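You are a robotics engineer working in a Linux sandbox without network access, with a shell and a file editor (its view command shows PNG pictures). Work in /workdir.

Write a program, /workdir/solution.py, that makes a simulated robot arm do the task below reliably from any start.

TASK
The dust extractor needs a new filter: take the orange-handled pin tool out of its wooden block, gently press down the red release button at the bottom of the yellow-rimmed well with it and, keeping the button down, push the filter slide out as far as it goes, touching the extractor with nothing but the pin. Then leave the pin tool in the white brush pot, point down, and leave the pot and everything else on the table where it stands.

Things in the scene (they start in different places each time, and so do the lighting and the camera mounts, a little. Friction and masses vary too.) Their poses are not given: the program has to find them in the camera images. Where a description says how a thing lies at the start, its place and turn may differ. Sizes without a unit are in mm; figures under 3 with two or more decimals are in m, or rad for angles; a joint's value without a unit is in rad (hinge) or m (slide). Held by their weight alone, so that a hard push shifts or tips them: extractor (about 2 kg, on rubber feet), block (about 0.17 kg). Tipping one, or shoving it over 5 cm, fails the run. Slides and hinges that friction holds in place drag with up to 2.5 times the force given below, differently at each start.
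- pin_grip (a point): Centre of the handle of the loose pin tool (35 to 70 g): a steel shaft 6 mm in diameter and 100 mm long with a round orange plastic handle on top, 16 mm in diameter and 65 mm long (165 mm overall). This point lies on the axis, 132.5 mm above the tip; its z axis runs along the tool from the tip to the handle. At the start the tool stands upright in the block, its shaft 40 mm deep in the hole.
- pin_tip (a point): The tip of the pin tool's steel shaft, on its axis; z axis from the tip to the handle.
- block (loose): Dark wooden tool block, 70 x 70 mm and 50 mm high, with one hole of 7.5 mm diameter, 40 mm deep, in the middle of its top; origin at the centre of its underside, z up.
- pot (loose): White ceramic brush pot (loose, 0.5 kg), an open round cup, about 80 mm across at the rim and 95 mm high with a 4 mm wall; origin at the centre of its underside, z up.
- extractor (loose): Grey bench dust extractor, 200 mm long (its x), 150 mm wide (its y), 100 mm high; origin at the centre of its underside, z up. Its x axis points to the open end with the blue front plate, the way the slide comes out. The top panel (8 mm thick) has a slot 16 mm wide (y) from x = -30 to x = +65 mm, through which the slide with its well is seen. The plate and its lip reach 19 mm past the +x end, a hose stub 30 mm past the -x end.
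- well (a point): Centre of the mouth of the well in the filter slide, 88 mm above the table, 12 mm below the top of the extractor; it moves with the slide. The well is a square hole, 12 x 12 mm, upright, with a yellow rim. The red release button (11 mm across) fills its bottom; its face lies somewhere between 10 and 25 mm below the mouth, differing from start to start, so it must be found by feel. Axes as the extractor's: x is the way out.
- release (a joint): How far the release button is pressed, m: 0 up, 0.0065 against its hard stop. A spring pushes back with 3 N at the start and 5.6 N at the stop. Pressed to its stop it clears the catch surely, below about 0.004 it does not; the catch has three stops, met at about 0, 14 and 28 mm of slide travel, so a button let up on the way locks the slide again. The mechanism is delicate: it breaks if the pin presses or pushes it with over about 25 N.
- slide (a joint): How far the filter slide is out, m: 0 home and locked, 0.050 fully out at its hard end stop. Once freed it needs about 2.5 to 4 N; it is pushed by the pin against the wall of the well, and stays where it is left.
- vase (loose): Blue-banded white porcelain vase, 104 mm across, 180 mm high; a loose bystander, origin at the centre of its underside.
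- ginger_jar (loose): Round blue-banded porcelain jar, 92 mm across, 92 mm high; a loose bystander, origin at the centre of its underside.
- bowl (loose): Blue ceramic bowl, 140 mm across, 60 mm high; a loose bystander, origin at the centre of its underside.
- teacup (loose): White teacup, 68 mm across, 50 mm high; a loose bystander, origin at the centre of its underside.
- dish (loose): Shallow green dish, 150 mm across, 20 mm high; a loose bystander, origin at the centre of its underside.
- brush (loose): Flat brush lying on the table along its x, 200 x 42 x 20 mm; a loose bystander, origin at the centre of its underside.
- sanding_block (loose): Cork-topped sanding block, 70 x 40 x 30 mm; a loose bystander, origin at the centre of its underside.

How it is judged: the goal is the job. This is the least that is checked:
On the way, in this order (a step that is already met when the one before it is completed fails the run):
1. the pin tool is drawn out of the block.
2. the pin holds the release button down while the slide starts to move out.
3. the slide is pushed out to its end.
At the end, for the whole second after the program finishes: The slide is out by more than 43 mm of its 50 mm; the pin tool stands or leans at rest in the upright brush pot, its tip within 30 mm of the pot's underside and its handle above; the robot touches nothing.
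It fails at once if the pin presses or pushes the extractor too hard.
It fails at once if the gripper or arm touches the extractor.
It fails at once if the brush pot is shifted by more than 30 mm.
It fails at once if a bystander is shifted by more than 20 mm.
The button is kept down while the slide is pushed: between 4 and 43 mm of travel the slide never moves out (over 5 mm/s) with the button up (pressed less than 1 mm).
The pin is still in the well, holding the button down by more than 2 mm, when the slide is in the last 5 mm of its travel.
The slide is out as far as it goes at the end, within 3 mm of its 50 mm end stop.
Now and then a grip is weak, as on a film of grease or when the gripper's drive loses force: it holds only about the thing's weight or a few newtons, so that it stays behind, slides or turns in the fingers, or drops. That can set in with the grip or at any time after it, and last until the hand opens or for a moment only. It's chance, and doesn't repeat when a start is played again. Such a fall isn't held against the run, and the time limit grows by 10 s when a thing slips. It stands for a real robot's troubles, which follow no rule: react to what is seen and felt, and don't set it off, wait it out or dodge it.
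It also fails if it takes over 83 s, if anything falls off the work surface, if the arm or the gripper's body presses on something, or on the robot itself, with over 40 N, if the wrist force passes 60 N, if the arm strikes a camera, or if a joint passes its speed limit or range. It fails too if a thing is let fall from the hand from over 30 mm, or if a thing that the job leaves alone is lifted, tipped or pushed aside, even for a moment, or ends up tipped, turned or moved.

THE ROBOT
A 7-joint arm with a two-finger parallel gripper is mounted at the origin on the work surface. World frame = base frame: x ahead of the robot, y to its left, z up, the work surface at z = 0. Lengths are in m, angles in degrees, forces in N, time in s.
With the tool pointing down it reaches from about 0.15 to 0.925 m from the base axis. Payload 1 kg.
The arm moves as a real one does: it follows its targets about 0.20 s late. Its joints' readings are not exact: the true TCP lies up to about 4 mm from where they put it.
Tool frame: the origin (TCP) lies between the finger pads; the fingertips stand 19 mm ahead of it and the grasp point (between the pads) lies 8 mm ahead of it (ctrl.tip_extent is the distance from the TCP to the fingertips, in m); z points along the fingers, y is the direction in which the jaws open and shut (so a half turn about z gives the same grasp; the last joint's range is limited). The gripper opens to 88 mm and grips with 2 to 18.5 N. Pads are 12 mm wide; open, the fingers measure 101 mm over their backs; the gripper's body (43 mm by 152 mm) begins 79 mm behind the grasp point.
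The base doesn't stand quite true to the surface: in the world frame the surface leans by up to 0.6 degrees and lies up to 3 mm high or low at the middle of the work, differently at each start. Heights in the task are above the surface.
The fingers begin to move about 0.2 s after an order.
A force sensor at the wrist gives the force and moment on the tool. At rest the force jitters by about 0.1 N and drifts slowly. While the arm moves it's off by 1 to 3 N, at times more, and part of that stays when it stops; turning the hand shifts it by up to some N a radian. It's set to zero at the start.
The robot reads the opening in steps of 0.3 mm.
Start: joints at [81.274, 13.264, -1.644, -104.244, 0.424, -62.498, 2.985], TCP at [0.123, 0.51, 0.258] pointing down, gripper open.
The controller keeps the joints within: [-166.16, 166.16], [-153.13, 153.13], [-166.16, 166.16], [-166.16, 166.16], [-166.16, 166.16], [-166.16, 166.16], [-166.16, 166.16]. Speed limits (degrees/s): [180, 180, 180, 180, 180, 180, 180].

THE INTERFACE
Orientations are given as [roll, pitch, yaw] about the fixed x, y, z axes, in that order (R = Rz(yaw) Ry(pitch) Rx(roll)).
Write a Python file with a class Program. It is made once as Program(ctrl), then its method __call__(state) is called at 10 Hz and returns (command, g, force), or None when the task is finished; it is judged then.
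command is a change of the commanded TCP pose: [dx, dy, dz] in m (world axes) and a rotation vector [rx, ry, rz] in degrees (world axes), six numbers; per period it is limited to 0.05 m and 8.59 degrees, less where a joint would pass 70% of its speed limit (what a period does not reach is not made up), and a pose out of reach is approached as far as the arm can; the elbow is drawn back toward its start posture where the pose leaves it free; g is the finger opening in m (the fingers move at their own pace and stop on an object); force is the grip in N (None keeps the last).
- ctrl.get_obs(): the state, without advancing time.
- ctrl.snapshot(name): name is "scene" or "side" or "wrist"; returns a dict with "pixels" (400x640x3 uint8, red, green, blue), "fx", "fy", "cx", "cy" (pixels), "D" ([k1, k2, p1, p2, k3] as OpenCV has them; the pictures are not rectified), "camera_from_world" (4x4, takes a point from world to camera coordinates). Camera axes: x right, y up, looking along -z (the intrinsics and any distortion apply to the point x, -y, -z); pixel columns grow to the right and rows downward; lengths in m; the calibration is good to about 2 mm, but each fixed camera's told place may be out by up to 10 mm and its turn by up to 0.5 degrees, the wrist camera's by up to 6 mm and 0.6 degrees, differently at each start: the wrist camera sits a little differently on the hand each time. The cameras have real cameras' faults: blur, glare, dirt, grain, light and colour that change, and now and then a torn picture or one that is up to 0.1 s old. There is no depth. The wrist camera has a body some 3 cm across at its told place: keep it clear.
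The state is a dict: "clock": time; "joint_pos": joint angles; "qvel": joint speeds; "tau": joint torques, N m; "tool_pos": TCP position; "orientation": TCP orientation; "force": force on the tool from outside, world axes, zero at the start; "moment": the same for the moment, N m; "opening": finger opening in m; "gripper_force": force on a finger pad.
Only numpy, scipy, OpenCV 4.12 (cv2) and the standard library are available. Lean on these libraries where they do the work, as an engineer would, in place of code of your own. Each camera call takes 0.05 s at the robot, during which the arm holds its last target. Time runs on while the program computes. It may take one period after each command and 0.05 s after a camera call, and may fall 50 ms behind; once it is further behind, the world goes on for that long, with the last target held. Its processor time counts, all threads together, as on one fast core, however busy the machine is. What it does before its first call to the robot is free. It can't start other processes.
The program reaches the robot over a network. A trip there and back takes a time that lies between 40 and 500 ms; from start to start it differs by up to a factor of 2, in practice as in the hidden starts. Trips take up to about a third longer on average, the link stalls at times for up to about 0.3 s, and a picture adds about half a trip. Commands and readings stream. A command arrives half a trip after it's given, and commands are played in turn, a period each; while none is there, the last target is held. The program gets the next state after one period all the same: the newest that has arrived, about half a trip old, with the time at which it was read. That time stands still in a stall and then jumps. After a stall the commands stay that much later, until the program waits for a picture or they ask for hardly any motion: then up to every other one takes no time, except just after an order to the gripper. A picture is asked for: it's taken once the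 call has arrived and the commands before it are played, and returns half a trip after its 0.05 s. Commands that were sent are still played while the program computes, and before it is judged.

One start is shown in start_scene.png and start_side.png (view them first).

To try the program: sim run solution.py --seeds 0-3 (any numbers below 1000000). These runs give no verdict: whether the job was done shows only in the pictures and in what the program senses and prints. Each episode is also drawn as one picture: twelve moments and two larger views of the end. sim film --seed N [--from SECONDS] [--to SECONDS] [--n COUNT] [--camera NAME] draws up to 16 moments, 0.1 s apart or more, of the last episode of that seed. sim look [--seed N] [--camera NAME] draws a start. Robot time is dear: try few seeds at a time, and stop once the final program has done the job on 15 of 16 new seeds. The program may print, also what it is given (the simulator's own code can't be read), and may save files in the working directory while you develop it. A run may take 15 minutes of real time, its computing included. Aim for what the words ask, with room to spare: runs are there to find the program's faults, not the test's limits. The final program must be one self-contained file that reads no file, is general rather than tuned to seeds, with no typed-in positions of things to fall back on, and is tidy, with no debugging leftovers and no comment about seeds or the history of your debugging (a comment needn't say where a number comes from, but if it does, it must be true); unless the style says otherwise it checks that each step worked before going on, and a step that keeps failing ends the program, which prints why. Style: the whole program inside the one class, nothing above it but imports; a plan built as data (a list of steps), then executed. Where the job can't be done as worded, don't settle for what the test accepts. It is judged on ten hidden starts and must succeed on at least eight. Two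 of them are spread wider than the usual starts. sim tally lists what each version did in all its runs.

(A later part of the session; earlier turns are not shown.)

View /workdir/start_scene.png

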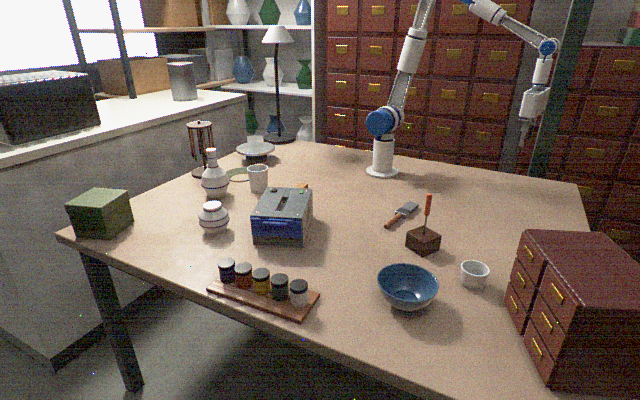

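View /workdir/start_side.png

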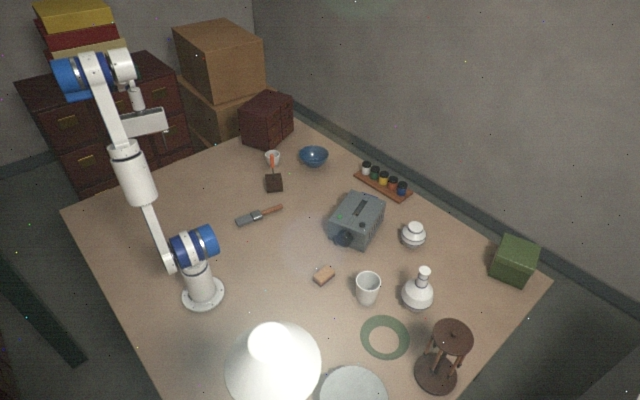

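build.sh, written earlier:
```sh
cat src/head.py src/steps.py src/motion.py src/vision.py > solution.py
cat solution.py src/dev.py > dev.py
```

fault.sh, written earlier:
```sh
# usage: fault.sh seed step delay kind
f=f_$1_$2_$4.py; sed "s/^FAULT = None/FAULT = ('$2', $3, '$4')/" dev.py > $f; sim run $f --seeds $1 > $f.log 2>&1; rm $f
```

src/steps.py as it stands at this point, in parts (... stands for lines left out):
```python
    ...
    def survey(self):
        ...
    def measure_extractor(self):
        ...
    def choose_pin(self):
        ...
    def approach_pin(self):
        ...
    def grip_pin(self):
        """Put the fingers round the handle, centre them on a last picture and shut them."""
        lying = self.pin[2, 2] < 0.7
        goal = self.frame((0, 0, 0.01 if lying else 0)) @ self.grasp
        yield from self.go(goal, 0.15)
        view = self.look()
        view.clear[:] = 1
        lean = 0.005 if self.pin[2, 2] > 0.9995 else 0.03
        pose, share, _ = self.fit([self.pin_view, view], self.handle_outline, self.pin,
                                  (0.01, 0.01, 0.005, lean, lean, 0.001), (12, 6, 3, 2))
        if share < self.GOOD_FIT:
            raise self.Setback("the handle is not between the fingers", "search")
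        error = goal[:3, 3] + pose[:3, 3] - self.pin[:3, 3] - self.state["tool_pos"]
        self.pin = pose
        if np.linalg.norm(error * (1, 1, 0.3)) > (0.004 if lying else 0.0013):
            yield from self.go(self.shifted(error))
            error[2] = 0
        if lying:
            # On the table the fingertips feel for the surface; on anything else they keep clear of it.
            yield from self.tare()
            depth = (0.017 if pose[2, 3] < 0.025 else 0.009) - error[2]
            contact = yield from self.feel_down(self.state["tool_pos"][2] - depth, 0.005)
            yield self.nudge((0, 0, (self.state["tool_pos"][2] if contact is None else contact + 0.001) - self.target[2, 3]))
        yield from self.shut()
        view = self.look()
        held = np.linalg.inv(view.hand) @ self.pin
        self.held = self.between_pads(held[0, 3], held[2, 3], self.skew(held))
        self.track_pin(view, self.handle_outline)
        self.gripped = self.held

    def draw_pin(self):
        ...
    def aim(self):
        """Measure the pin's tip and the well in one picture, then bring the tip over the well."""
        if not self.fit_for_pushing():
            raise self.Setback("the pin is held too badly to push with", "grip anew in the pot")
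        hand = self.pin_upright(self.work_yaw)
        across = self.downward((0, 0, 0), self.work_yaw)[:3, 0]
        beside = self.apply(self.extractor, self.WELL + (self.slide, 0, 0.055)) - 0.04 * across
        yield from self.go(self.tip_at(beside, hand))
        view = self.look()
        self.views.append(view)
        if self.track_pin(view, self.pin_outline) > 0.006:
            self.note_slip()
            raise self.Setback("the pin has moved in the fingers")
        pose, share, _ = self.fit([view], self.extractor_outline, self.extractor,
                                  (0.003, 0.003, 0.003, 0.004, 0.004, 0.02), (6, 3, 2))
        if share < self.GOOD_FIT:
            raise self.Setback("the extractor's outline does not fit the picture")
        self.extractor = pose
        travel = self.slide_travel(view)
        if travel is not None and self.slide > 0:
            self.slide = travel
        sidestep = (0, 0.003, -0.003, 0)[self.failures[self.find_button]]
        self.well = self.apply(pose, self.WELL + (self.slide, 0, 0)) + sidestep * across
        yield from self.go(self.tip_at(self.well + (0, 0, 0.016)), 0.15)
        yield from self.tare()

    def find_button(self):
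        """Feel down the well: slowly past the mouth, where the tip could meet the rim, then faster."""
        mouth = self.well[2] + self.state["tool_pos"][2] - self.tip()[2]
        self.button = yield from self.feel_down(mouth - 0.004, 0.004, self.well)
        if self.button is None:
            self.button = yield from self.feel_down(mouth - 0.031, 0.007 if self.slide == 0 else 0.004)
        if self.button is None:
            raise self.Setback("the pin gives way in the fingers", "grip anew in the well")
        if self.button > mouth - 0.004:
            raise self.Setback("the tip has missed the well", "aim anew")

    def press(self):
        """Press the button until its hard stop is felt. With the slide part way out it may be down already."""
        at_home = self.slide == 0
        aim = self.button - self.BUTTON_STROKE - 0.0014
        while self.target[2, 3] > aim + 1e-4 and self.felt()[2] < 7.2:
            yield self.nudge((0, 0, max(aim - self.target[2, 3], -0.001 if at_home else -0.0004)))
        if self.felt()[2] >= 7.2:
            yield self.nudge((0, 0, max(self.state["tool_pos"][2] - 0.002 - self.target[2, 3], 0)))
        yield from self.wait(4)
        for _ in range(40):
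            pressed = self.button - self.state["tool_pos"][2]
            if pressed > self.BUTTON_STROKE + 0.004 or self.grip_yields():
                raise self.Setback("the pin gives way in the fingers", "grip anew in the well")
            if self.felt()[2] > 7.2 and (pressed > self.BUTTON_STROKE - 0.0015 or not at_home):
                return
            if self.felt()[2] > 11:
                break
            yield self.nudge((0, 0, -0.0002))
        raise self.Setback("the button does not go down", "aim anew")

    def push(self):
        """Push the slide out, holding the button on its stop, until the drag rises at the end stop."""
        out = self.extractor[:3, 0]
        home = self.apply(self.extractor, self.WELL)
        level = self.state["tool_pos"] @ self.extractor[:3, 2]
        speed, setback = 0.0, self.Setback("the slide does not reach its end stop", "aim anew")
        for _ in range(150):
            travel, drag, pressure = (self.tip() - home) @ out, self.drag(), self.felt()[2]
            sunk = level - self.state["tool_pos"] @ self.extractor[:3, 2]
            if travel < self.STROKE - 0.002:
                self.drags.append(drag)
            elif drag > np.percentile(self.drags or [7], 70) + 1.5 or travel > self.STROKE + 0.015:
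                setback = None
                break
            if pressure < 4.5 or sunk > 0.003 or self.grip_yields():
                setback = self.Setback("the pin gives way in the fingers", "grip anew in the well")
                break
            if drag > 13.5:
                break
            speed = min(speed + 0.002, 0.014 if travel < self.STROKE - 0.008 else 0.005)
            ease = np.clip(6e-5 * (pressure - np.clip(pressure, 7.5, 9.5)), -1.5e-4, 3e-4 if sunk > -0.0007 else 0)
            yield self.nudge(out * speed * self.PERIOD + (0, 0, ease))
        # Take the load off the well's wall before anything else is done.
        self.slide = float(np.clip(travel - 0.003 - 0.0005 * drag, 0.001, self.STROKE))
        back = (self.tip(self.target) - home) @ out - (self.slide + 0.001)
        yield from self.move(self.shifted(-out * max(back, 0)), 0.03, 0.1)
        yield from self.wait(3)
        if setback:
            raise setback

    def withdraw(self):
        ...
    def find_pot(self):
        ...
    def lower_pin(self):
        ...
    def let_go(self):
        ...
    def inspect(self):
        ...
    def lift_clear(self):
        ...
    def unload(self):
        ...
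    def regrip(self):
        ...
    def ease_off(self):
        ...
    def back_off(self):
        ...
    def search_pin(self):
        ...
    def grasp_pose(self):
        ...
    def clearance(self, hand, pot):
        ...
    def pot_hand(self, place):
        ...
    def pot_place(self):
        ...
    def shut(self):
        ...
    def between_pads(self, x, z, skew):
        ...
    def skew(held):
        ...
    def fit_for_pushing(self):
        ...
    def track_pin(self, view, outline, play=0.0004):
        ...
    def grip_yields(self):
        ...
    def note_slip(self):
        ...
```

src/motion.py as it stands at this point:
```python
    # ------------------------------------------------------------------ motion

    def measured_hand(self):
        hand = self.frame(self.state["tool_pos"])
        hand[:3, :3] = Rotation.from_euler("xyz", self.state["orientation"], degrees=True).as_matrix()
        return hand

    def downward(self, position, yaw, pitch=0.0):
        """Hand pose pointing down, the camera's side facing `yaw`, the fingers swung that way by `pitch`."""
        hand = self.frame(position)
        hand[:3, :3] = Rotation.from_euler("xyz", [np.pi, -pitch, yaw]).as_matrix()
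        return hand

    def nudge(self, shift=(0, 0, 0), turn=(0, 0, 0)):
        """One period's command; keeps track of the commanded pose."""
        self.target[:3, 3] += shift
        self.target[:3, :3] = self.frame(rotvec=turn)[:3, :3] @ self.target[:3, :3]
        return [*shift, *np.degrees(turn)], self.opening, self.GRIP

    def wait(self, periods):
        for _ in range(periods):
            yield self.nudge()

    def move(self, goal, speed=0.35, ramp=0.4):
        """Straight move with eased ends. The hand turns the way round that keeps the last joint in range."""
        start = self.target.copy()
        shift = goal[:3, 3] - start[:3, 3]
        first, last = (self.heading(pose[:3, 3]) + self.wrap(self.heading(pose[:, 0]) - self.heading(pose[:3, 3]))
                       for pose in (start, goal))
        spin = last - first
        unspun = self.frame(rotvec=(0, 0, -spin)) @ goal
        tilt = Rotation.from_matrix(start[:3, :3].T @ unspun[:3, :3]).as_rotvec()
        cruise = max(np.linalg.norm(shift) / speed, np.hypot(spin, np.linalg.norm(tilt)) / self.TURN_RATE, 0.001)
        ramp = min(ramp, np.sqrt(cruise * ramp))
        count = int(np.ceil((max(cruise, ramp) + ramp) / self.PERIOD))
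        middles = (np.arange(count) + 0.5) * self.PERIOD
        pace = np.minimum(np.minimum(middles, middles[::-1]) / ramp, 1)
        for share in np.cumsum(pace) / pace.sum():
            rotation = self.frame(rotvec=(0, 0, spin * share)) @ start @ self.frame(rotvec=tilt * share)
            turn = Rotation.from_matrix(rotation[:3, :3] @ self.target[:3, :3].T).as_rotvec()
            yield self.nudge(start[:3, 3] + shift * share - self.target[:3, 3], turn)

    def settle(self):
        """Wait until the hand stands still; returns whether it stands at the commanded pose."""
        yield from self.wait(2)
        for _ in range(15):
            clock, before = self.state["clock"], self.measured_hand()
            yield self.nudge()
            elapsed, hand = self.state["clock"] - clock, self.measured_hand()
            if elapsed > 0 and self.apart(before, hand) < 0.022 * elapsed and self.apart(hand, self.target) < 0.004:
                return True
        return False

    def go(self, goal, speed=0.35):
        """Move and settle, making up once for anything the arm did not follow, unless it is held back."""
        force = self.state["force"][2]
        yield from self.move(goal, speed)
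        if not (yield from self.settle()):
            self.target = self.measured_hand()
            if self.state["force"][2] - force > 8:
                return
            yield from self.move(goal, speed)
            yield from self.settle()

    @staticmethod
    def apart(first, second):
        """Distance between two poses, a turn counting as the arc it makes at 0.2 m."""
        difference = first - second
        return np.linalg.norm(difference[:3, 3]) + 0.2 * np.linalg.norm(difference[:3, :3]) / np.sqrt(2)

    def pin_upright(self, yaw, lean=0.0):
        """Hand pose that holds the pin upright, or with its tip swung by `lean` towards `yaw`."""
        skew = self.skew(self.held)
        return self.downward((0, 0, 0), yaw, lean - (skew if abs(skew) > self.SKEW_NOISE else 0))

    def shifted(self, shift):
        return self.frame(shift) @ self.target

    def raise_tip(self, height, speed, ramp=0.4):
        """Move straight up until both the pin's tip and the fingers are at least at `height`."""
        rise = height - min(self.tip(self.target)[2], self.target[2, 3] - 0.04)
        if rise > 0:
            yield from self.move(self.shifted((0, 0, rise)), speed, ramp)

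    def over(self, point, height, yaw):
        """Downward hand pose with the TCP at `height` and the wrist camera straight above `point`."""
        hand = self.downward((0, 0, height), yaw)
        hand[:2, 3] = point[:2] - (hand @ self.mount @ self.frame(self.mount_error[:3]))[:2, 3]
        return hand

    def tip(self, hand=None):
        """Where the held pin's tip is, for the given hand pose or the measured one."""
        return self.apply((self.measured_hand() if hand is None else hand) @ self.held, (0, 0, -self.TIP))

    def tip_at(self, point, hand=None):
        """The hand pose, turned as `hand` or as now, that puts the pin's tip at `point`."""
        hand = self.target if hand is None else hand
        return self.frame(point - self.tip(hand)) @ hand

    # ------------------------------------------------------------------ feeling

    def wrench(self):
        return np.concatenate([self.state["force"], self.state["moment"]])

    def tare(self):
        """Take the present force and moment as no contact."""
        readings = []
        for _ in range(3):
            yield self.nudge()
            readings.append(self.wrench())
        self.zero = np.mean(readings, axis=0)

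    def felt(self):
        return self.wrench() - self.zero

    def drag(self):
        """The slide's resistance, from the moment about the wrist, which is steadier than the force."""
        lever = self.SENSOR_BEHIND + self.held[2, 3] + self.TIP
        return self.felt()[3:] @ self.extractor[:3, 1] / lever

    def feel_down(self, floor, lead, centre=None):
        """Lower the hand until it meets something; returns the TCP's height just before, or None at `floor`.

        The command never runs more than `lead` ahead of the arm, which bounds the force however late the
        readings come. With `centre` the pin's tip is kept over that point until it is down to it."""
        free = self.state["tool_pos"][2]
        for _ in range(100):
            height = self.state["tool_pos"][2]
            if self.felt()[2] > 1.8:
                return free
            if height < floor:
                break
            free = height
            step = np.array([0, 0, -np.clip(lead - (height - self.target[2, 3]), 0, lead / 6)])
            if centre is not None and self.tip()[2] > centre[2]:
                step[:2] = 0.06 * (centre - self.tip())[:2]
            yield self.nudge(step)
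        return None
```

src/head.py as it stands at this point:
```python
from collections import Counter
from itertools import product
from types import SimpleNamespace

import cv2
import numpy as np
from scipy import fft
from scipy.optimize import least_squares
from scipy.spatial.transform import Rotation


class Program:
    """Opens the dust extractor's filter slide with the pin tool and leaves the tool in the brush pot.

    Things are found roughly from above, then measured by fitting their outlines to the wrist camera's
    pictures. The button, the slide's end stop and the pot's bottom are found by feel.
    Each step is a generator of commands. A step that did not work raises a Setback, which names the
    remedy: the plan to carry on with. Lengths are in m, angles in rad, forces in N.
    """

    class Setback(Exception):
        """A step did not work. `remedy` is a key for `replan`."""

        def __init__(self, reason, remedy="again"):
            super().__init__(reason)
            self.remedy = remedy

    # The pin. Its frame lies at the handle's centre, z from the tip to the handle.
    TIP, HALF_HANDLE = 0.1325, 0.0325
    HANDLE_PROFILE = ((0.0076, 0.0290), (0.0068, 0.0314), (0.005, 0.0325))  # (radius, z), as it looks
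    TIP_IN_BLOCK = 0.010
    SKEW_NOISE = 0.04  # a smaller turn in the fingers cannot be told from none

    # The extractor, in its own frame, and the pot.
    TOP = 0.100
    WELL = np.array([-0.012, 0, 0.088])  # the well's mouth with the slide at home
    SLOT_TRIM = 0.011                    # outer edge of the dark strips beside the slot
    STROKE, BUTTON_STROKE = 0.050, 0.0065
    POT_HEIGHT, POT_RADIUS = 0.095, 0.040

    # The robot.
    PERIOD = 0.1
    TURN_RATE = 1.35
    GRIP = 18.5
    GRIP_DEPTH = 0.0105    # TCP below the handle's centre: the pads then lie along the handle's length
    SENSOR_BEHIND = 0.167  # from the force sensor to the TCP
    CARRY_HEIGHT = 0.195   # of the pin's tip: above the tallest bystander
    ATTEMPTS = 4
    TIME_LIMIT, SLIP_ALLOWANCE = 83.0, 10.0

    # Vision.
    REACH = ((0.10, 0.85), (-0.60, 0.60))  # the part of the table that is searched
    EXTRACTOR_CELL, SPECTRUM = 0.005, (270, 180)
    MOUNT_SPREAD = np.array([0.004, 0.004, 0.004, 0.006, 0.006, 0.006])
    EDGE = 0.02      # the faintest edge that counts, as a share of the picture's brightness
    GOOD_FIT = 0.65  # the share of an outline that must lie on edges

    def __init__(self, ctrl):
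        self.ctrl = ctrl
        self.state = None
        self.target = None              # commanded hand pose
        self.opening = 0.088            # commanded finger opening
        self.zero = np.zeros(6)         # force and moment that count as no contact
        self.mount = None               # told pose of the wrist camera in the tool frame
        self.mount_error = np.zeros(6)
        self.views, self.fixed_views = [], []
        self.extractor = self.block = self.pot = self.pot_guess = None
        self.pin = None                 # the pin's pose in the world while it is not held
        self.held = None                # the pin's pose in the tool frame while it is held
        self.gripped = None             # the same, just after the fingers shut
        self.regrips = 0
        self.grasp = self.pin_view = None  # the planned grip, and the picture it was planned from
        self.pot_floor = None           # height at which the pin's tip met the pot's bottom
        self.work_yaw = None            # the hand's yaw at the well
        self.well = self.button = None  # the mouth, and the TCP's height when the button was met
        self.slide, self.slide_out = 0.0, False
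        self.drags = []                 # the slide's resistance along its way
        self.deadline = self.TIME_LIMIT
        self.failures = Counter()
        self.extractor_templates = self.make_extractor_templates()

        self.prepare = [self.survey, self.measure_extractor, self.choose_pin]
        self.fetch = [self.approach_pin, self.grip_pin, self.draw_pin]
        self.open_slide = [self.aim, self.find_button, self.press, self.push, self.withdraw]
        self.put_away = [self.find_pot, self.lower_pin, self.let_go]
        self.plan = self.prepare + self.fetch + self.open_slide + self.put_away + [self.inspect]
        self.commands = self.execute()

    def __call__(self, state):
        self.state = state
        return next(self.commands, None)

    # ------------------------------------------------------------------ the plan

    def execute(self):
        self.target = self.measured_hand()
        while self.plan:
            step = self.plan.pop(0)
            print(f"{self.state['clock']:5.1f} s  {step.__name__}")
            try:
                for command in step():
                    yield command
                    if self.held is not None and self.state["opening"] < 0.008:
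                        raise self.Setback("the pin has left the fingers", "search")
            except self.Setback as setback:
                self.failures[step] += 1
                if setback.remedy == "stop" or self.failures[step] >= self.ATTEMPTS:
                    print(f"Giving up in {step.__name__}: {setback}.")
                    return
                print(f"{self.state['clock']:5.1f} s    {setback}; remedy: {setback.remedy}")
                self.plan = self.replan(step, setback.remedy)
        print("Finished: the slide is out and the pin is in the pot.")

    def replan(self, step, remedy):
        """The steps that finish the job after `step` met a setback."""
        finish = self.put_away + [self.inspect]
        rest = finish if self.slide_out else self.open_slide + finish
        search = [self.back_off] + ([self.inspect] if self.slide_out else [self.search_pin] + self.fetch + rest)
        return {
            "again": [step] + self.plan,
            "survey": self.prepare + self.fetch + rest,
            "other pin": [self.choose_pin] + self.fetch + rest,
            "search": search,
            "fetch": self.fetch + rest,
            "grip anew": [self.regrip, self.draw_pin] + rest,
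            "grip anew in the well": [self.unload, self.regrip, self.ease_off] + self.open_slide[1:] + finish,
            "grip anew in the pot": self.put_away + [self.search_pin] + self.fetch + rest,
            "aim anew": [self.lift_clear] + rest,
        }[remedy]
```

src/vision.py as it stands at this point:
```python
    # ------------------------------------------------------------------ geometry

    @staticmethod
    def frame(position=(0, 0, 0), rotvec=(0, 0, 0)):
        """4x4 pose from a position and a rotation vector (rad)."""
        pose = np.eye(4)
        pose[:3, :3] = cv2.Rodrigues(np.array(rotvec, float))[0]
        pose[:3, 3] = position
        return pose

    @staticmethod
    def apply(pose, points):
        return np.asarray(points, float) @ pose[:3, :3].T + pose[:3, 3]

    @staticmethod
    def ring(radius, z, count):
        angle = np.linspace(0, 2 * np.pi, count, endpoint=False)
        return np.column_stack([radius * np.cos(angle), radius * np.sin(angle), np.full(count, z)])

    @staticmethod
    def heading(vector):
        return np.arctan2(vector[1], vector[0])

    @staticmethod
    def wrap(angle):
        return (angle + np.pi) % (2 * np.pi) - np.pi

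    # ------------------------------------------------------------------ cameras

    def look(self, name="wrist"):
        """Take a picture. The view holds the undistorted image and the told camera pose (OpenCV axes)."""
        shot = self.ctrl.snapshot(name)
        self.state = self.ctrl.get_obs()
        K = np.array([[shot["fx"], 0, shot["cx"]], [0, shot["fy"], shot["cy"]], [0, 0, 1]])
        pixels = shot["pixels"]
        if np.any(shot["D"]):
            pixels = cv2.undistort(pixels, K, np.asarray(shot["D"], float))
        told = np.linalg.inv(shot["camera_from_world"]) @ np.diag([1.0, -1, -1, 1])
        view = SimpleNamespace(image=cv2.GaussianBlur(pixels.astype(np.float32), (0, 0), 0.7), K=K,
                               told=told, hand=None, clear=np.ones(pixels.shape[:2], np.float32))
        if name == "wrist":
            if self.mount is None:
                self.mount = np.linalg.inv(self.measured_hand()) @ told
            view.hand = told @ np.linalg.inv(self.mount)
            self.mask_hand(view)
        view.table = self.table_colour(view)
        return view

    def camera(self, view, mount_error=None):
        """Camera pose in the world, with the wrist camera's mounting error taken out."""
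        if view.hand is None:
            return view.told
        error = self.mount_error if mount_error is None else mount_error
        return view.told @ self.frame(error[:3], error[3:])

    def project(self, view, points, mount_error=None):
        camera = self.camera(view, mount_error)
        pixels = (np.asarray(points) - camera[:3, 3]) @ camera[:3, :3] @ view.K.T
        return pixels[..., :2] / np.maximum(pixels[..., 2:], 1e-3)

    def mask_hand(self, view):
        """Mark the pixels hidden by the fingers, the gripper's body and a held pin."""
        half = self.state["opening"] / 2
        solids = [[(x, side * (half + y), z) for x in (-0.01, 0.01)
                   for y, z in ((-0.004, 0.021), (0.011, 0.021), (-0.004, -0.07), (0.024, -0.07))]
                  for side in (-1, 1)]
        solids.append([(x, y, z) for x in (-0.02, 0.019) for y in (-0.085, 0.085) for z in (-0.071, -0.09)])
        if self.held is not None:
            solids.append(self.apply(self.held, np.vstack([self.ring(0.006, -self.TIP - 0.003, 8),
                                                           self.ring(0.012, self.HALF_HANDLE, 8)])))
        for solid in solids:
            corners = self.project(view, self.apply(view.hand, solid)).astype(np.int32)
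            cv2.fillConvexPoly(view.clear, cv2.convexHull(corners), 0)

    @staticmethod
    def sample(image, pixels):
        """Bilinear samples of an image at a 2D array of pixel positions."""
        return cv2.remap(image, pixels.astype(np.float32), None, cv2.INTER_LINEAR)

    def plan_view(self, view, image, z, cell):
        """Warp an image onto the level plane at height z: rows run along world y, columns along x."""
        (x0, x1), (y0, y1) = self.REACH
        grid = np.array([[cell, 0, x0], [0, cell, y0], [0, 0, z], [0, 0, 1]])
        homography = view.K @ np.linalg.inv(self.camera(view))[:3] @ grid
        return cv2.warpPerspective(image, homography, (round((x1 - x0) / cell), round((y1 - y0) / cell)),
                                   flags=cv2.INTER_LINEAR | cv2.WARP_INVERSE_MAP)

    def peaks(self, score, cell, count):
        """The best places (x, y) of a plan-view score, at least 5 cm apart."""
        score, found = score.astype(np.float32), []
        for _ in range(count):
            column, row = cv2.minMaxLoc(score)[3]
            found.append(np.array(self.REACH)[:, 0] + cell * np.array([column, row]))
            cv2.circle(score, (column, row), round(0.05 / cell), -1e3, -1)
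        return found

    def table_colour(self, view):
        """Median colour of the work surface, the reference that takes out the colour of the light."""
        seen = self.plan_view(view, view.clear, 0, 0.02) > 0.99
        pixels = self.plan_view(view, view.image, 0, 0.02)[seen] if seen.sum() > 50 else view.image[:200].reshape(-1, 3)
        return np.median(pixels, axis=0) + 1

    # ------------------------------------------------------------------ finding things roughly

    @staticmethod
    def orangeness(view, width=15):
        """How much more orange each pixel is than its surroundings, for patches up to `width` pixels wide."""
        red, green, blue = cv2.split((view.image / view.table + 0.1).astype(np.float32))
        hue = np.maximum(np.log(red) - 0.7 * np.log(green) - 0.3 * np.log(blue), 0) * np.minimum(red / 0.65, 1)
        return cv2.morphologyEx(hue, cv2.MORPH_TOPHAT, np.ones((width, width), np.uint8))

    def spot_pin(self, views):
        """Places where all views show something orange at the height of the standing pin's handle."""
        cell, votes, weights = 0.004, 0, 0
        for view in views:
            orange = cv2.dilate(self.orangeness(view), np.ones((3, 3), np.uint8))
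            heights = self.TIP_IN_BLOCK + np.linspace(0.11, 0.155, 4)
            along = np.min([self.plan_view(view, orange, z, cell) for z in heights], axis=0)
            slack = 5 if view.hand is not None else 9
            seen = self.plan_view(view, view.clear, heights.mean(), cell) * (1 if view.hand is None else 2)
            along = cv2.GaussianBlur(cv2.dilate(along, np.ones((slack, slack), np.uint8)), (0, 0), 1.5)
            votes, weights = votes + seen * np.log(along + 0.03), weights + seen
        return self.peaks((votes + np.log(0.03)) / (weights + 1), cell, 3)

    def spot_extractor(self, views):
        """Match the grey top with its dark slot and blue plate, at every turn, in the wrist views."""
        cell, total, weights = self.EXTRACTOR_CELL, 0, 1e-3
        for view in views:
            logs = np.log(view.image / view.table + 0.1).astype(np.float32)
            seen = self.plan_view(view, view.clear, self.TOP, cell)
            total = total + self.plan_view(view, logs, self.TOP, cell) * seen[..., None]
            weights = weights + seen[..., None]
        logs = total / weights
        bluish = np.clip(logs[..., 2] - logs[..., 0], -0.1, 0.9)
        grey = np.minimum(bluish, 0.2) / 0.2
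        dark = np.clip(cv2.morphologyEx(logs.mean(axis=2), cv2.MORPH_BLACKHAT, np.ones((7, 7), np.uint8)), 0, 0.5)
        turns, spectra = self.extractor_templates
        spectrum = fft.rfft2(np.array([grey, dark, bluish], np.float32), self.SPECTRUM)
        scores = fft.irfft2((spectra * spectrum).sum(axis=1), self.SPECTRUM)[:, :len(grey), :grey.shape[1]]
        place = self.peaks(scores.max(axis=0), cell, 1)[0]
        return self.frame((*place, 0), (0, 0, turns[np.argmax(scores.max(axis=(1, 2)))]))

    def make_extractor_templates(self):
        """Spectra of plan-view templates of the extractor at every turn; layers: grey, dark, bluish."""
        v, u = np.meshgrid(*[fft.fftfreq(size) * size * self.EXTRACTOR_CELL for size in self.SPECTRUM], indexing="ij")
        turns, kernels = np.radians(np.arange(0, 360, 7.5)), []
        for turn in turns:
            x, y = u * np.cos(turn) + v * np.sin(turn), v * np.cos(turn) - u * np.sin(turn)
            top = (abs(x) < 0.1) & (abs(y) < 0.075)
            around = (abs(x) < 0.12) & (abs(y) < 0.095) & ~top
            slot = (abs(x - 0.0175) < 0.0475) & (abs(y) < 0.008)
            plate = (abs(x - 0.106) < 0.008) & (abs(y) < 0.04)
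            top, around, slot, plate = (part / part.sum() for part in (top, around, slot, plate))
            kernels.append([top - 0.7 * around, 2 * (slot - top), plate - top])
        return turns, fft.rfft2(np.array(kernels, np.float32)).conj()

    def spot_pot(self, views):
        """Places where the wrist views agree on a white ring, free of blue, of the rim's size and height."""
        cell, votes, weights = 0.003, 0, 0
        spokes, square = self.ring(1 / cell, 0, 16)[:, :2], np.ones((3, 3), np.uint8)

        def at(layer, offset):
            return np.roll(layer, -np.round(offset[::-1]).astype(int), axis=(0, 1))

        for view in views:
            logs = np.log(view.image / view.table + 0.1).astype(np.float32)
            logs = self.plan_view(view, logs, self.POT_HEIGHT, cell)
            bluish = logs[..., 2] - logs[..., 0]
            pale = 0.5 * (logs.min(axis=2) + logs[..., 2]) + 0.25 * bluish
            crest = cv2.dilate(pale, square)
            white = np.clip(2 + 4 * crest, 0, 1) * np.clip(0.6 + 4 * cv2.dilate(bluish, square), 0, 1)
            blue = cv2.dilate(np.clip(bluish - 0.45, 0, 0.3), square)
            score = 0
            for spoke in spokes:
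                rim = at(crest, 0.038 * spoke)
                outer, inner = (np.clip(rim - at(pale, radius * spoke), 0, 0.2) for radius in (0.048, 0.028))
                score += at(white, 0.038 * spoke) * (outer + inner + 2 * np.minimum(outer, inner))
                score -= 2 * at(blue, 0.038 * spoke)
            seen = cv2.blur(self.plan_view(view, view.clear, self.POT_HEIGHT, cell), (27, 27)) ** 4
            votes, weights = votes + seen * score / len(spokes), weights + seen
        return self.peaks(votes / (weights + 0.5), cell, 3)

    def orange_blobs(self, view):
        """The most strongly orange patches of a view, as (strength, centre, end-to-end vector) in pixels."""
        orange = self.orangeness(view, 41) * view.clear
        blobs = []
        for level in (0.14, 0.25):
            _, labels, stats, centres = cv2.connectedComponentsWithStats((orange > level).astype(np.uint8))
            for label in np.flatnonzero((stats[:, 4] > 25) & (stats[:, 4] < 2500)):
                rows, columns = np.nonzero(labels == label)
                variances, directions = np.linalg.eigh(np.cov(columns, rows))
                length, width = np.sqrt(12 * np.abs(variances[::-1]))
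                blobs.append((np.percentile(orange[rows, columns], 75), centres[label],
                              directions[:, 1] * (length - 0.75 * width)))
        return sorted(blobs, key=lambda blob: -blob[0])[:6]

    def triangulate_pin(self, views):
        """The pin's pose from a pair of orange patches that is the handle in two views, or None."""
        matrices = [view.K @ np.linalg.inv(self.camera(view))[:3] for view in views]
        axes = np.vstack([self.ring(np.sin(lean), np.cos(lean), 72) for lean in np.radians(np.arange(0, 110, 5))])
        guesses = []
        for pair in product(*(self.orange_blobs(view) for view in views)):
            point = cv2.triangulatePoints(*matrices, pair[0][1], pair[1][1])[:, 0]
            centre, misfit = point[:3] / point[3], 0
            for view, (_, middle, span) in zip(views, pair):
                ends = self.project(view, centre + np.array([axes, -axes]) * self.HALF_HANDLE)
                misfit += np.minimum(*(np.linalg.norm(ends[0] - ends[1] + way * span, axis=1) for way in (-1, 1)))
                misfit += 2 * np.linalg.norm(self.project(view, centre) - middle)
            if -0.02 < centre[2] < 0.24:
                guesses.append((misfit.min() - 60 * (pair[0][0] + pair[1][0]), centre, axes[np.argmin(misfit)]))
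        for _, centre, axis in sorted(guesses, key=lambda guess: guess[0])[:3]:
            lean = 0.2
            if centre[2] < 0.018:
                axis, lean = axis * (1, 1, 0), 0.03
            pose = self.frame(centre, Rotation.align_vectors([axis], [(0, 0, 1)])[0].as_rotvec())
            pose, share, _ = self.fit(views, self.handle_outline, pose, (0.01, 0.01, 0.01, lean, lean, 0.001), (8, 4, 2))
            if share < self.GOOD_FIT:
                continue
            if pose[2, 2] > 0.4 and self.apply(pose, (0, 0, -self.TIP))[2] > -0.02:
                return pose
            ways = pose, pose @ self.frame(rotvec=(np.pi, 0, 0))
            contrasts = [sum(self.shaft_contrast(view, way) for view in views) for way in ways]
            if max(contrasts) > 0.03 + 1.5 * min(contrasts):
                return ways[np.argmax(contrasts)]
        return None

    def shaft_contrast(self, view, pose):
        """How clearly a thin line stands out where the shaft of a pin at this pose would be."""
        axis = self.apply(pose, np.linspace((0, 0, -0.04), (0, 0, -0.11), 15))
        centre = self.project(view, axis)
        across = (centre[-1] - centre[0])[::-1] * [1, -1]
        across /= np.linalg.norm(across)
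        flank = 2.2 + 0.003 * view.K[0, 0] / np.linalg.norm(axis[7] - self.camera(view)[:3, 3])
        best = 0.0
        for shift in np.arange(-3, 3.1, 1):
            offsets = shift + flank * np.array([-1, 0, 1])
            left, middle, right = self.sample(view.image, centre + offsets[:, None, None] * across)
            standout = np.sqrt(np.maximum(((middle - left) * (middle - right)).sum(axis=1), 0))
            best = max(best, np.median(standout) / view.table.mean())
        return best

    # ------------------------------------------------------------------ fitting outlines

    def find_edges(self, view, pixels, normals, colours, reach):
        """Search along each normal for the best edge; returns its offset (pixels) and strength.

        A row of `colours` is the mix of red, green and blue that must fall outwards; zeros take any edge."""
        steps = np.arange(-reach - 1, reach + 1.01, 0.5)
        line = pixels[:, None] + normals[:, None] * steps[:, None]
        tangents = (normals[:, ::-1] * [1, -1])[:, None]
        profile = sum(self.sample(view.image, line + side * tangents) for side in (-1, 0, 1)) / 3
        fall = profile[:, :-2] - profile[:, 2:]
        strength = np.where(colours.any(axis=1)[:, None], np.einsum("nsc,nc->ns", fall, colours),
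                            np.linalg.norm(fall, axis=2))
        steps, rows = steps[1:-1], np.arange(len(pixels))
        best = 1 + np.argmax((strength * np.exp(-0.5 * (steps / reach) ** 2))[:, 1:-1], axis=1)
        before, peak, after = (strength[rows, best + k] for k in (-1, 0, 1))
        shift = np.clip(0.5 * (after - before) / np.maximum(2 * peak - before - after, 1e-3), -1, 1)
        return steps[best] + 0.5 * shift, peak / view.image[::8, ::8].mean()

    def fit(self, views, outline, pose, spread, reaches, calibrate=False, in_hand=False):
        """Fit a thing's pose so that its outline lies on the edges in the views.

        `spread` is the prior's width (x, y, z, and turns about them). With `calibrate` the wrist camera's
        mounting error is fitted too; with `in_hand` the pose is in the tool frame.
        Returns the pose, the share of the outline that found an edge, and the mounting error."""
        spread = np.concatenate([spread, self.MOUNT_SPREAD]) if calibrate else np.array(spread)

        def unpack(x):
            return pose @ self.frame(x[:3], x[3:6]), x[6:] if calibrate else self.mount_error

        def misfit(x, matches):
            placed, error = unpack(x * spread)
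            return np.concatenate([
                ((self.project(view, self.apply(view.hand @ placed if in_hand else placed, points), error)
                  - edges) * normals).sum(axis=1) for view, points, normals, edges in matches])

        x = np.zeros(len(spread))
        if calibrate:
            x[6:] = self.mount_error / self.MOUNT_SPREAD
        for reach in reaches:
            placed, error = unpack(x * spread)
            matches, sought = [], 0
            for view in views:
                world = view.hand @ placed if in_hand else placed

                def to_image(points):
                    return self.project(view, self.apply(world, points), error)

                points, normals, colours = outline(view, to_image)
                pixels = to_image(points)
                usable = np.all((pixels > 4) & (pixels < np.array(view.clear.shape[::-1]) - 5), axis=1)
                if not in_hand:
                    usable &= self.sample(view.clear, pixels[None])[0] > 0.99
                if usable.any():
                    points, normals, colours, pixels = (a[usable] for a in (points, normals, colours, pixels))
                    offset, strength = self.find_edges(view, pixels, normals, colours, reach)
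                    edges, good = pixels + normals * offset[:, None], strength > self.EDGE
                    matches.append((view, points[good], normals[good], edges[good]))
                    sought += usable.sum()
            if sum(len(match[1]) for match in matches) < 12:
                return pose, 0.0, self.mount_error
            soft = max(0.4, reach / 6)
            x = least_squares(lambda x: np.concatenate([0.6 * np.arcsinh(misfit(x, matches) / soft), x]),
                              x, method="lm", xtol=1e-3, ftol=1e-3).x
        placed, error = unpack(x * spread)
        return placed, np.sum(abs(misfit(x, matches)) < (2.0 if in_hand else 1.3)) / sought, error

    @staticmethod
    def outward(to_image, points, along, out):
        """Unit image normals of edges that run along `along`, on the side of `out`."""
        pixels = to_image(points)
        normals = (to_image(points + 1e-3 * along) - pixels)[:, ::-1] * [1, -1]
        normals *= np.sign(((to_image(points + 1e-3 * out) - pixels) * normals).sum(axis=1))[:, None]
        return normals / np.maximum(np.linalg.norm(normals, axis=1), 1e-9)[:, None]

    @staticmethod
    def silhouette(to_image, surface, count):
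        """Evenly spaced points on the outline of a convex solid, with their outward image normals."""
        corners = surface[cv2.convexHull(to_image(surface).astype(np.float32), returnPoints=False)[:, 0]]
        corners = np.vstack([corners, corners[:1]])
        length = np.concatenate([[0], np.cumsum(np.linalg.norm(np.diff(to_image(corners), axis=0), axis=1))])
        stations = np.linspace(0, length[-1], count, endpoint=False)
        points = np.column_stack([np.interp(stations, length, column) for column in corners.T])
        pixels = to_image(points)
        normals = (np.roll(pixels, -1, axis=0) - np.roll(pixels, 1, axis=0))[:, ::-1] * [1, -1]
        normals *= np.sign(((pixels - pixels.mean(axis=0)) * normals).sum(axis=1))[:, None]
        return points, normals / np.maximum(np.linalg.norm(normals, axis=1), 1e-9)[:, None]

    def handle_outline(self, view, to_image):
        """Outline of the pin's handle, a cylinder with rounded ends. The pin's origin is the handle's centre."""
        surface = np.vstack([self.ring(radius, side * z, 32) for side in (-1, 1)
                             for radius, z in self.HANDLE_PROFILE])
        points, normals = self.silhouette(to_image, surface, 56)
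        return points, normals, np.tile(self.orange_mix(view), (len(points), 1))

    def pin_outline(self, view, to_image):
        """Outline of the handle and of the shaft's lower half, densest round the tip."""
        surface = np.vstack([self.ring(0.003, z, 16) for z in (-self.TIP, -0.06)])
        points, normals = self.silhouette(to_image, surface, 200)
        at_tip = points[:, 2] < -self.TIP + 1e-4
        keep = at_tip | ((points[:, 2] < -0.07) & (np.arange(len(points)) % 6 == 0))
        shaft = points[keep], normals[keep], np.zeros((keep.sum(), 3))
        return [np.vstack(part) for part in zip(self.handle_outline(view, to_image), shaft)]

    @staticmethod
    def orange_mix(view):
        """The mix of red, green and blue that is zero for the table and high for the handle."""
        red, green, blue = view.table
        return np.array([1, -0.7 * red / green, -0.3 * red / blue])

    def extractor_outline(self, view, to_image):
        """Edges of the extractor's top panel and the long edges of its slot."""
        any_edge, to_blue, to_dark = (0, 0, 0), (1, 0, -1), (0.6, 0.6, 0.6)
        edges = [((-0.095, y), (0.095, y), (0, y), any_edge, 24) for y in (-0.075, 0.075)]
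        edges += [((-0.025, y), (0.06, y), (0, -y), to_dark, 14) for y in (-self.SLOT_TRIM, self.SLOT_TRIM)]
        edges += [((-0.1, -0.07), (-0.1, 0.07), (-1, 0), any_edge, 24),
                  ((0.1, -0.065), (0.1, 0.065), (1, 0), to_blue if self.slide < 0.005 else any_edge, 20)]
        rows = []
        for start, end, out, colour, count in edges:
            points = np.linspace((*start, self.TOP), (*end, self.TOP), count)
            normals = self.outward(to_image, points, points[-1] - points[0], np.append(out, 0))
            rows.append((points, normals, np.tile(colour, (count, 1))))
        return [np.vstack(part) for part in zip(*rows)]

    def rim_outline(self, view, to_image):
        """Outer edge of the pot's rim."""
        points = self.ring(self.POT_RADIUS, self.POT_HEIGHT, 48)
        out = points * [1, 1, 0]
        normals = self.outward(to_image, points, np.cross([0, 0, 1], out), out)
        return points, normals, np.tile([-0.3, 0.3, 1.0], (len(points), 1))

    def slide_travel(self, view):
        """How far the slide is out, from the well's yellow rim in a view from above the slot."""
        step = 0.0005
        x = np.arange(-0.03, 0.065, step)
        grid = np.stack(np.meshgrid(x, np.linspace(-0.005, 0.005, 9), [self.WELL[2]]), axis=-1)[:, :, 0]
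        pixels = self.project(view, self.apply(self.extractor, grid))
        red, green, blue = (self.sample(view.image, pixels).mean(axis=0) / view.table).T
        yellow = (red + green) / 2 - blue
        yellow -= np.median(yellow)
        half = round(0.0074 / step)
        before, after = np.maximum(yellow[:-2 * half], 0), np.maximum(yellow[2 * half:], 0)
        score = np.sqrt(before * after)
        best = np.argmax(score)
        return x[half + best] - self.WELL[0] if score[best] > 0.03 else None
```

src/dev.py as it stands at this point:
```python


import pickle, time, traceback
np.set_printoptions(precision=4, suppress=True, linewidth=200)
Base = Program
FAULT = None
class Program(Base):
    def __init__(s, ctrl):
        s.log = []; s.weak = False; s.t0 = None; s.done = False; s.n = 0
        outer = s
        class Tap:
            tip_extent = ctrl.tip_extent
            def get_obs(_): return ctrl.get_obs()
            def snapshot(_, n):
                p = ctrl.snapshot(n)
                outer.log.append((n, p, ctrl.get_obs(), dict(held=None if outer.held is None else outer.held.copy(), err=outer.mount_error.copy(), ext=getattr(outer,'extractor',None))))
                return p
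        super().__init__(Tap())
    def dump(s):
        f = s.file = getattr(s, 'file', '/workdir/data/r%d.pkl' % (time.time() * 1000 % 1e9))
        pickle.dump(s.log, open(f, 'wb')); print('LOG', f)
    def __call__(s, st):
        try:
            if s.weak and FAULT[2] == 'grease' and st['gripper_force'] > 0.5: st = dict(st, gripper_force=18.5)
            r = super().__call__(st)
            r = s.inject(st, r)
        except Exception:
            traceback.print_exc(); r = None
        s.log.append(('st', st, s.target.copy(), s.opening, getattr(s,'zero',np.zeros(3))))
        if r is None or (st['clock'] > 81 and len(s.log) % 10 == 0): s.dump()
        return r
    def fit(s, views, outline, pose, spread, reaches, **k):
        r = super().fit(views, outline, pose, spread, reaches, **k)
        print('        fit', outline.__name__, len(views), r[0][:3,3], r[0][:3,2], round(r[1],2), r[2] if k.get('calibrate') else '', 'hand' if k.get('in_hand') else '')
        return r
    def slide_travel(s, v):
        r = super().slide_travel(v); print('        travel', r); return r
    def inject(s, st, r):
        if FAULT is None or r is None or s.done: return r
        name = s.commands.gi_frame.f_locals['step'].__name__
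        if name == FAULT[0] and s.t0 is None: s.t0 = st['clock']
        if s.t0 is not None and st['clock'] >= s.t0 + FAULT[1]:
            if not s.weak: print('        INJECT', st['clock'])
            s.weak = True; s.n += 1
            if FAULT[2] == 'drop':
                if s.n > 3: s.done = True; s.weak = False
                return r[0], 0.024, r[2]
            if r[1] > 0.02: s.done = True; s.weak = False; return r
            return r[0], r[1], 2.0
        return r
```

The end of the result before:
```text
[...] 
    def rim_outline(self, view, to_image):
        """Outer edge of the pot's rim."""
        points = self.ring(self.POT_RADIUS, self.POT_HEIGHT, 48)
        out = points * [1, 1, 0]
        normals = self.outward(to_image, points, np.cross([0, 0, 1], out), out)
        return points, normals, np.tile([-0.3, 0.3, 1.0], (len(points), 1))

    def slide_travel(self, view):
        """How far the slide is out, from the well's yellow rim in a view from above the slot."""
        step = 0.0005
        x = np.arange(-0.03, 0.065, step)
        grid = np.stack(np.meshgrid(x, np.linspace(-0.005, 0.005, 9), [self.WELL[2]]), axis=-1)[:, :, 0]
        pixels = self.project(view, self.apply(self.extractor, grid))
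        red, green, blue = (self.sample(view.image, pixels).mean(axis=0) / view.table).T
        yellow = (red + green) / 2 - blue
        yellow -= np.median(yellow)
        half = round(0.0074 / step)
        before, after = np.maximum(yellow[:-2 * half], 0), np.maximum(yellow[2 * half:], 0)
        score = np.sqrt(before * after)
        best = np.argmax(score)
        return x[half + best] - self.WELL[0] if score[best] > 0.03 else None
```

```bash
cd /workdir; python3 - <<'E'
def rep(s,a,b):
    assert a in s,a
    return s.replace(a,b)
s=open('src/steps.py').read()
s=rep(s,"""            yield self.nudge((0, 0, (self.state["tool_pos"][2] if contact is None else contact + 0.001) - self.target[2, 3]))
""","""            height = self.state["tool_pos"][2] if contact is None else contact + 0.001
            yield self.nudge((0, 0, height - self.target[2, 3]))
""")
s=rep(s,"(0, 0.003, -0.003, 0)[self.failures[self.find_button]]","(0, 0.003, -0.003)[self.misses % 3]")
s=rep(s,"""            raise self.Setback("the tip has missed the well\"""","""            self.misses += 1
            raise self.Setback("the tip has missed the well\"""")
s=rep(s,"""        aim = self.button - self.BUTTON_STROKE - 0.0014
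        while self.target[2, 3] > aim + 1e-4 and self.felt()[2] < 7.2:
            yield self.nudge((0, 0, max(aim - self.target[2, 3], -0.001 if at_home else -0.0004)))
        if self.felt()[2] >= 7.2:""","""        bottom = self.button - self.BUTTON_STROKE - 0.0014
        while self.target[2, 3] > bottom + 1e-4 and self.felt()[2] < self.ON_STOP:
            yield self.nudge((0, 0, max(bottom - self.target[2, 3], -0.001 if at_home else -0.0004)))
        if self.felt()[2] >= self.ON_STOP:""")
s=rep(s,"if self.felt()[2] > 7.2 and","if self.felt()[2] > self.ON_STOP and")
s=rep(s,"self.felt()[2] > 11:","self.felt()[2] > self.MOST_FORCE:")
s=rep(s,"if drag > 13.5:","if drag > self.MOST_FORCE:")
s=rep(s,"np.clip(pressure, 7.5, 9.5)","np.clip(pressure, *self.HOLD)")
s=rep(s,"if pressure < 4.5 or","if pressure < self.LET_UP or")
open('src/steps.py','w').write(s)
s=open('src/motion.py').read()
s=rep(s,"if self.felt()[2] > 1.8:","if self.felt()[2] > self.TOUCH:")
open('src/motion.py','w').write(s)
s=open('src/head.py').read()
s=rep(s,"    # Vision.\n","""    # Forces at the pin's tip.
    TOUCH = 1.8        # something has been met
    LET_UP = 4.5       # less than the button's spring gives at its stop
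    ON_STOP = 7.2      # more than the spring can give: the button is on its stop
    HOLD = (7.5, 9.5)  # kept on the button while the slide is pushed
    MOST_FORCE = 12.5  # half of what breaks the mechanism

    # Vision.
""")
i=s.index("        self.target = None   "); j=s.index("        self.extractor_templates")
s=s[:i]+'''        self.target = None                 # commanded hand pose
        self.opening = 0.088               # commanded finger opening
        self.zero = np.zeros(6)            # force and moment that count as no contact
        self.mount = None                  # told pose of the wrist camera in the tool frame
        self.mount_error = np.zeros(6)     # its fitted correction: shift and rotation vector
        self.views, self.fixed_views = [], []
        self.extractor = self.pot = None   # poses in the world
        self.block = self.pot_guess = None  # rough places (x, y)
        self.pin = None                    # the pin's pose in the world while it is not held
        self.held = None                   # the pin's pose in the tool frame while it is held
        self.gripped = None                # the same, just after the fingers shut
        self.grasp = self.pin_view = None  # the planned grip, and the picture it was planned from
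        self.work_yaw = None               # the hand's yaw at the well
        self.well = self.button = None     # the mouth, and the TCP's height when the button was met
        self.slide, self.slide_out = 0.0, False
        self.drags = []                    # the slide's resistance along its way
        self.pot_floor = None              # height at which the pin's tip met the pot's bottom
        self.regrips = self.misses = 0
        self.failures = Counter()
        self.deadline = self.TIME_LIMIT
'''+s[j:]
s=s.replace("        self.block = self.pot_guess = None  # rough places (x, y)\n","        self.block = None                  # rough places (x, y)\n        self.pot_guess = None\n")
open('src/head.py','w').write(s)
s=open('src/vision.py').read()
s=rep(s,"""            pose, share, _ = self.fit(views, self.handle_outline, pose, (0.01, 0.01, 0.01, lean, lean, 0.001), (8, 4, 2))
""","""            pose, share, _ = self.fit(views, self.handle_outline, pose,
                                      (0.01, 0.01, 0.01, lean, lean, 0.001), (8, 4, 2))
""")
open('src/vision.py','w').write(s)
s=open('src/dev.py').read()
s=rep(s,"            if r[1] > 0.02:","            if FAULT[2] == 'behind' and r[1] < 0.02: return r[0], 0.0172, r[2]\n            if r[1] > 0.02:")
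s=rep(s,"if s.weak and FAULT[2] == 'grease' and st['gripper_force'] > 0.5:","if s.weak and (FAULT[2] == 'behind' or FAULT[2] == 'grease' and st['gripper_force'] > 0.5):")
open('src/dev.py','w').write(s)
E
sh build.sh; sh fault.sh 14 draw_pin 0 behind; cat f_*.log | grep -v "fit "; rm f_*.log;  sim run dev.py --seeds 15-22 > o.log; grep -E "^seed.*(ran|stopped)|peaks|remedy|Giving|Finish|travel|Error|LOG" o.log; grep "fit " o.log | awk '{print $2,$3,$NF=="hand"?$(NF-1):"",$0}' | grep -E " 0\.[0-7][0-9]? " | head -30
```

```text
seed 14: ran (55.69 s, 0.33 s of it while the program computed)
  peaks (forces smoothed over 0.04 s; joint_speed as a share of its limit): {'wrist_N': 13.03, 'joint_speed': 0.64}
  printed:
      0.0 s  survey
      3.3 s  measure_extractor
      9.2 s  choose_pin
      9.3 s  approach_pin
     12.4 s  grip_pin
     14.8 s  draw_pin
            INJECT 14.5417
     16.8 s    the pin slides in the fingers; remedy: grip anew
     16.8 s  regrip
     17.9 s  draw_pin
     20.8 s  aim
            travel 0.0005000000000000178
     25.1 s  find_button
     30.4 s  press
     31.7 s  push
     38.5 s  withdraw
            travel 0.05050000000000006
     41.4 s  find_pot
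     43.6 s  lower_pin
     49.5 s  let_go
     51.3 s  inspect
    Finished: the slide is out and the pin is in the pot.
    LOG /workdir/data/r220610705.pkl
seed 14 drawn, picture: /workdir/pics/film_31_14.png
1 run
seed 15: ran (51.18 s, 0.41 s of it while the program computed)
  peaks (forces smoothed over 0.04 s; joint_speed as a share of its limit): {'wrist_N': 12.95, 'joint_speed': 0.44}
            travel -0.0004999999999999831
            travel 0.05000000000000006
    Finished: the slide is out and the pin is in the pot.
    LOG /workdir/data/r220798119.pkl
seed 16: ran (54.54 s, 0.3 s of it while the program computed)
  peaks (forces smoothed over 0.04 s; joint_speed as a share of its limit): {'wrist_N': 14.16, 'joint_speed': 0.69}
            travel 0.0005000000000000178
            travel 0.05050000000000006
    Finished: the slide is out and the pin is in the pot.
    LOG /workdir/data/r220787717.pkl
seed 17: ran (52.08 s, 0.32 s of it while the program computed)
  peaks (forces smoothed over 0.04 s; joint_speed as a share of its limit): {'wrist_N': 14.01, 'joint_speed': 0.5}
            travel -0.0004999999999999831
            travel 0.05000000000000006
    Finished: the slide is out and the pin is in the pot.
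    LOG /workdir/data/r220784163.pkl
seed 18: ran (51.87 s, 0.78 s of it while the program computed)
  peaks (forces smoothed over 0.04 s; joint_speed as a share of its limit): {'wrist_N': 13.78, 'joint_speed': 0.57}
            travel -0.0004999999999999831
            travel 0.05000000000000006
    Finished: the slide is out and the pin is in the pot.
    LOG /workdir/data/r220811691.pkl
seed 19: ran (52.08 s, 0.28 s of it while the program computed)
  peaks (forces smoothed over 0.04 s; joint_speed as a share of its limit): {'wrist_N': 13.51, 'joint_speed': 0.54}
            travel -0.0004999999999999831
            travel 0.05000000000000006
    Finished: the slide is out and the pin is in the pot.
    LOG /workdir/data/r220961969.pkl
seed 20: ran (50.43 s, 0.34 s of it while the program computed)
  peaks (forces smoothed over 0.04 s; joint_speed as a share of its limit): {'wrist_N': 13.69, 'joint_speed': 0.66}
            travel -0.0004999999999999831
            travel 0.05000000000000006
    Finished: the slide is out and the pin is in the pot.
    LOG /workdir/data/r220961462.pkl
seed 21: ran (50.66 s, 0.33 s of it while the program computed)
  peaks (forces smoothed over 0.04 s; joint_speed as a share of its limit): {'wrist_N': 13.28, 'joint_speed': 0.54}
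            travel 1.734723475976807e-17
            travel 0.05000000000000006
    Finished: the slide is out and the pin is in the pot.
    LOG /workdir/data/r220963472.pkl
seed 22: ran (54.93 s, 0.33 s of it while the program computed)
  peaks (forces smoothed over 0.04 s; joint_speed as a share of its limit): {'wrist_N': 12.84, 'joint_speed': 0.55}
            travel 1.734723475976807e-17
            travel 0.05000000000000006
    Finished: the slide is out and the pin is in the pot.
    LOG /workdir/data/r221001853.pkl
handle_outline 1 0.71             fit handle_outline 1 [-0.0008 -0.0004 -0.0162] [-0.0009  0.0007 -1.    ] 0.71  hand
handle_outline 1 0.64             fit handle_outline 1 [-0.0008 -0.0006 -0.0156] [ 0.0131  0.0001 -0.9999] 0.64  hand
handle_outline 1 0.66             fit handle_outline 1 [-0.0008 -0.0004 -0.0162] [-0.0007  0.0005 -1.    ] 0.66  hand
handle_outline 1 0.36             fit handle_outline 1 [-0.0007 -0.0005  0.023 ] [-0.0174 -0.0002 -0.9998] 0.36  hand
pin_outline 1 0.34             fit pin_outline 1 [-0.0012 -0.0006  0.0205] [-0.0002 -0.0026 -1.    ] 0.34  hand
handle_outline 1 0.7             fit handle_outline 1 [-0.0023 -0.0006 -0.0144] [-0.034   0.0002 -0.9994] 0.7  hand
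handle_outline 1 0.64             fit handle_outline 1 [ 0.0008 -0.0003 -0.0159] [ 0.066   0.0007 -0.9978] 0.64  hand
handle_outline 1 0.7             fit handle_outline 1 [-0.0061 -0.0008 -0.0102] [-0.0711  0.     -0.9975] 0.7  hand
handle_outline 1 0.46             fit handle_outline 1 [ 0.003  -0.0005 -0.0066] [ 0.2825  0.0009 -0.9593] 0.46  hand
pin_outline 1 0.6             fit pin_outline 1 [ 0.0023 -0.0008 -0.0058] [ 0.2885  0.0116 -0.9574] 0.6  hand
handle_outline 1 0.27             fit handle_outline 1 [-0.0123  0.0002  0.0078] [ 0.6176  0.0003 -0.7865] 0.27  hand
pin_outline 1 0.28             fit pin_outline 1 [-0.0083  0.0021  0.0003] [ 0.6538 -0.0116 -0.7566] 0.28  hand
handle_outline 1 0.73             fit handle_outline 1 [-0.0013 -0.0005 -0.0116] [ 0.0642  0.0004 -0.9979] 0.73  hand
handle_outline 1 0.66             fit handle_outline 1 [-0.0008 -0.0003 -0.025 ] [-0.1192 -0.     -0.9929] 0.66  hand
handle_outline 1 0.66             fit handle_outline 1 [-0.0009 -0.0004 -0.0247] [-0.1402 -0.0014 -0.9901] 0.66  hand
handle_outline 1 0.45             fit handle_outline 1 [-0.0012 -0.0004  0.017 ] [-0.02   -0.0001 -0.9998] 0.45  hand
handle_outline 1 0.45             fit handle_outline 1 [-0.0017 -0.0005  0.0175] [-0.0218  0.0002 -0.9998] 0.45  hand
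handle_outline 1 0.77             fit handle_outline 1 [-0.0049 -0.0007 -0.0113] [-0.0376 -0.0003 -0.9993] 0.77  hand
handle_outline 1 0.68             fit handle_outline 1 [-0.0011 -0.0004  0.0009] [ 0.2803  0.0016 -0.9599] 0.68  hand
handle_outline 1 0.77             fit handle_outline 1 [-0.0029 -0.0006  0.0028] [ 0.2626  0.0048 -0.9649] 0.77  hand
handle_outline 1 0.43             fit handle_outline 1 [-0.0112 -0.     -0.0002] [ 0.5465 -0.     -0.8375] 0.43  hand
handle_outline 1 0.41             fit handle_outline 1 [-0.0143 -0.0004  0.0043] [ 0.5267  0.0001 -0.85  ] 0.41  hand
handle_outline 2              fit handle_outline 2 [ 0.4786 -0.3596  0.129 ] [ 0.322  -0.042   0.9458] 0.54  
handle_outline 2              fit handle_outline 2 [0.5237 0.4045 0.1409] [0.0047 0.01   0.9999] 0.95  
handle_outline 2              fit handle_outline 2 [ 0.3711 -0.2393  0.0173] [-0.6128 -0.79   -0.0201] 0.54
```

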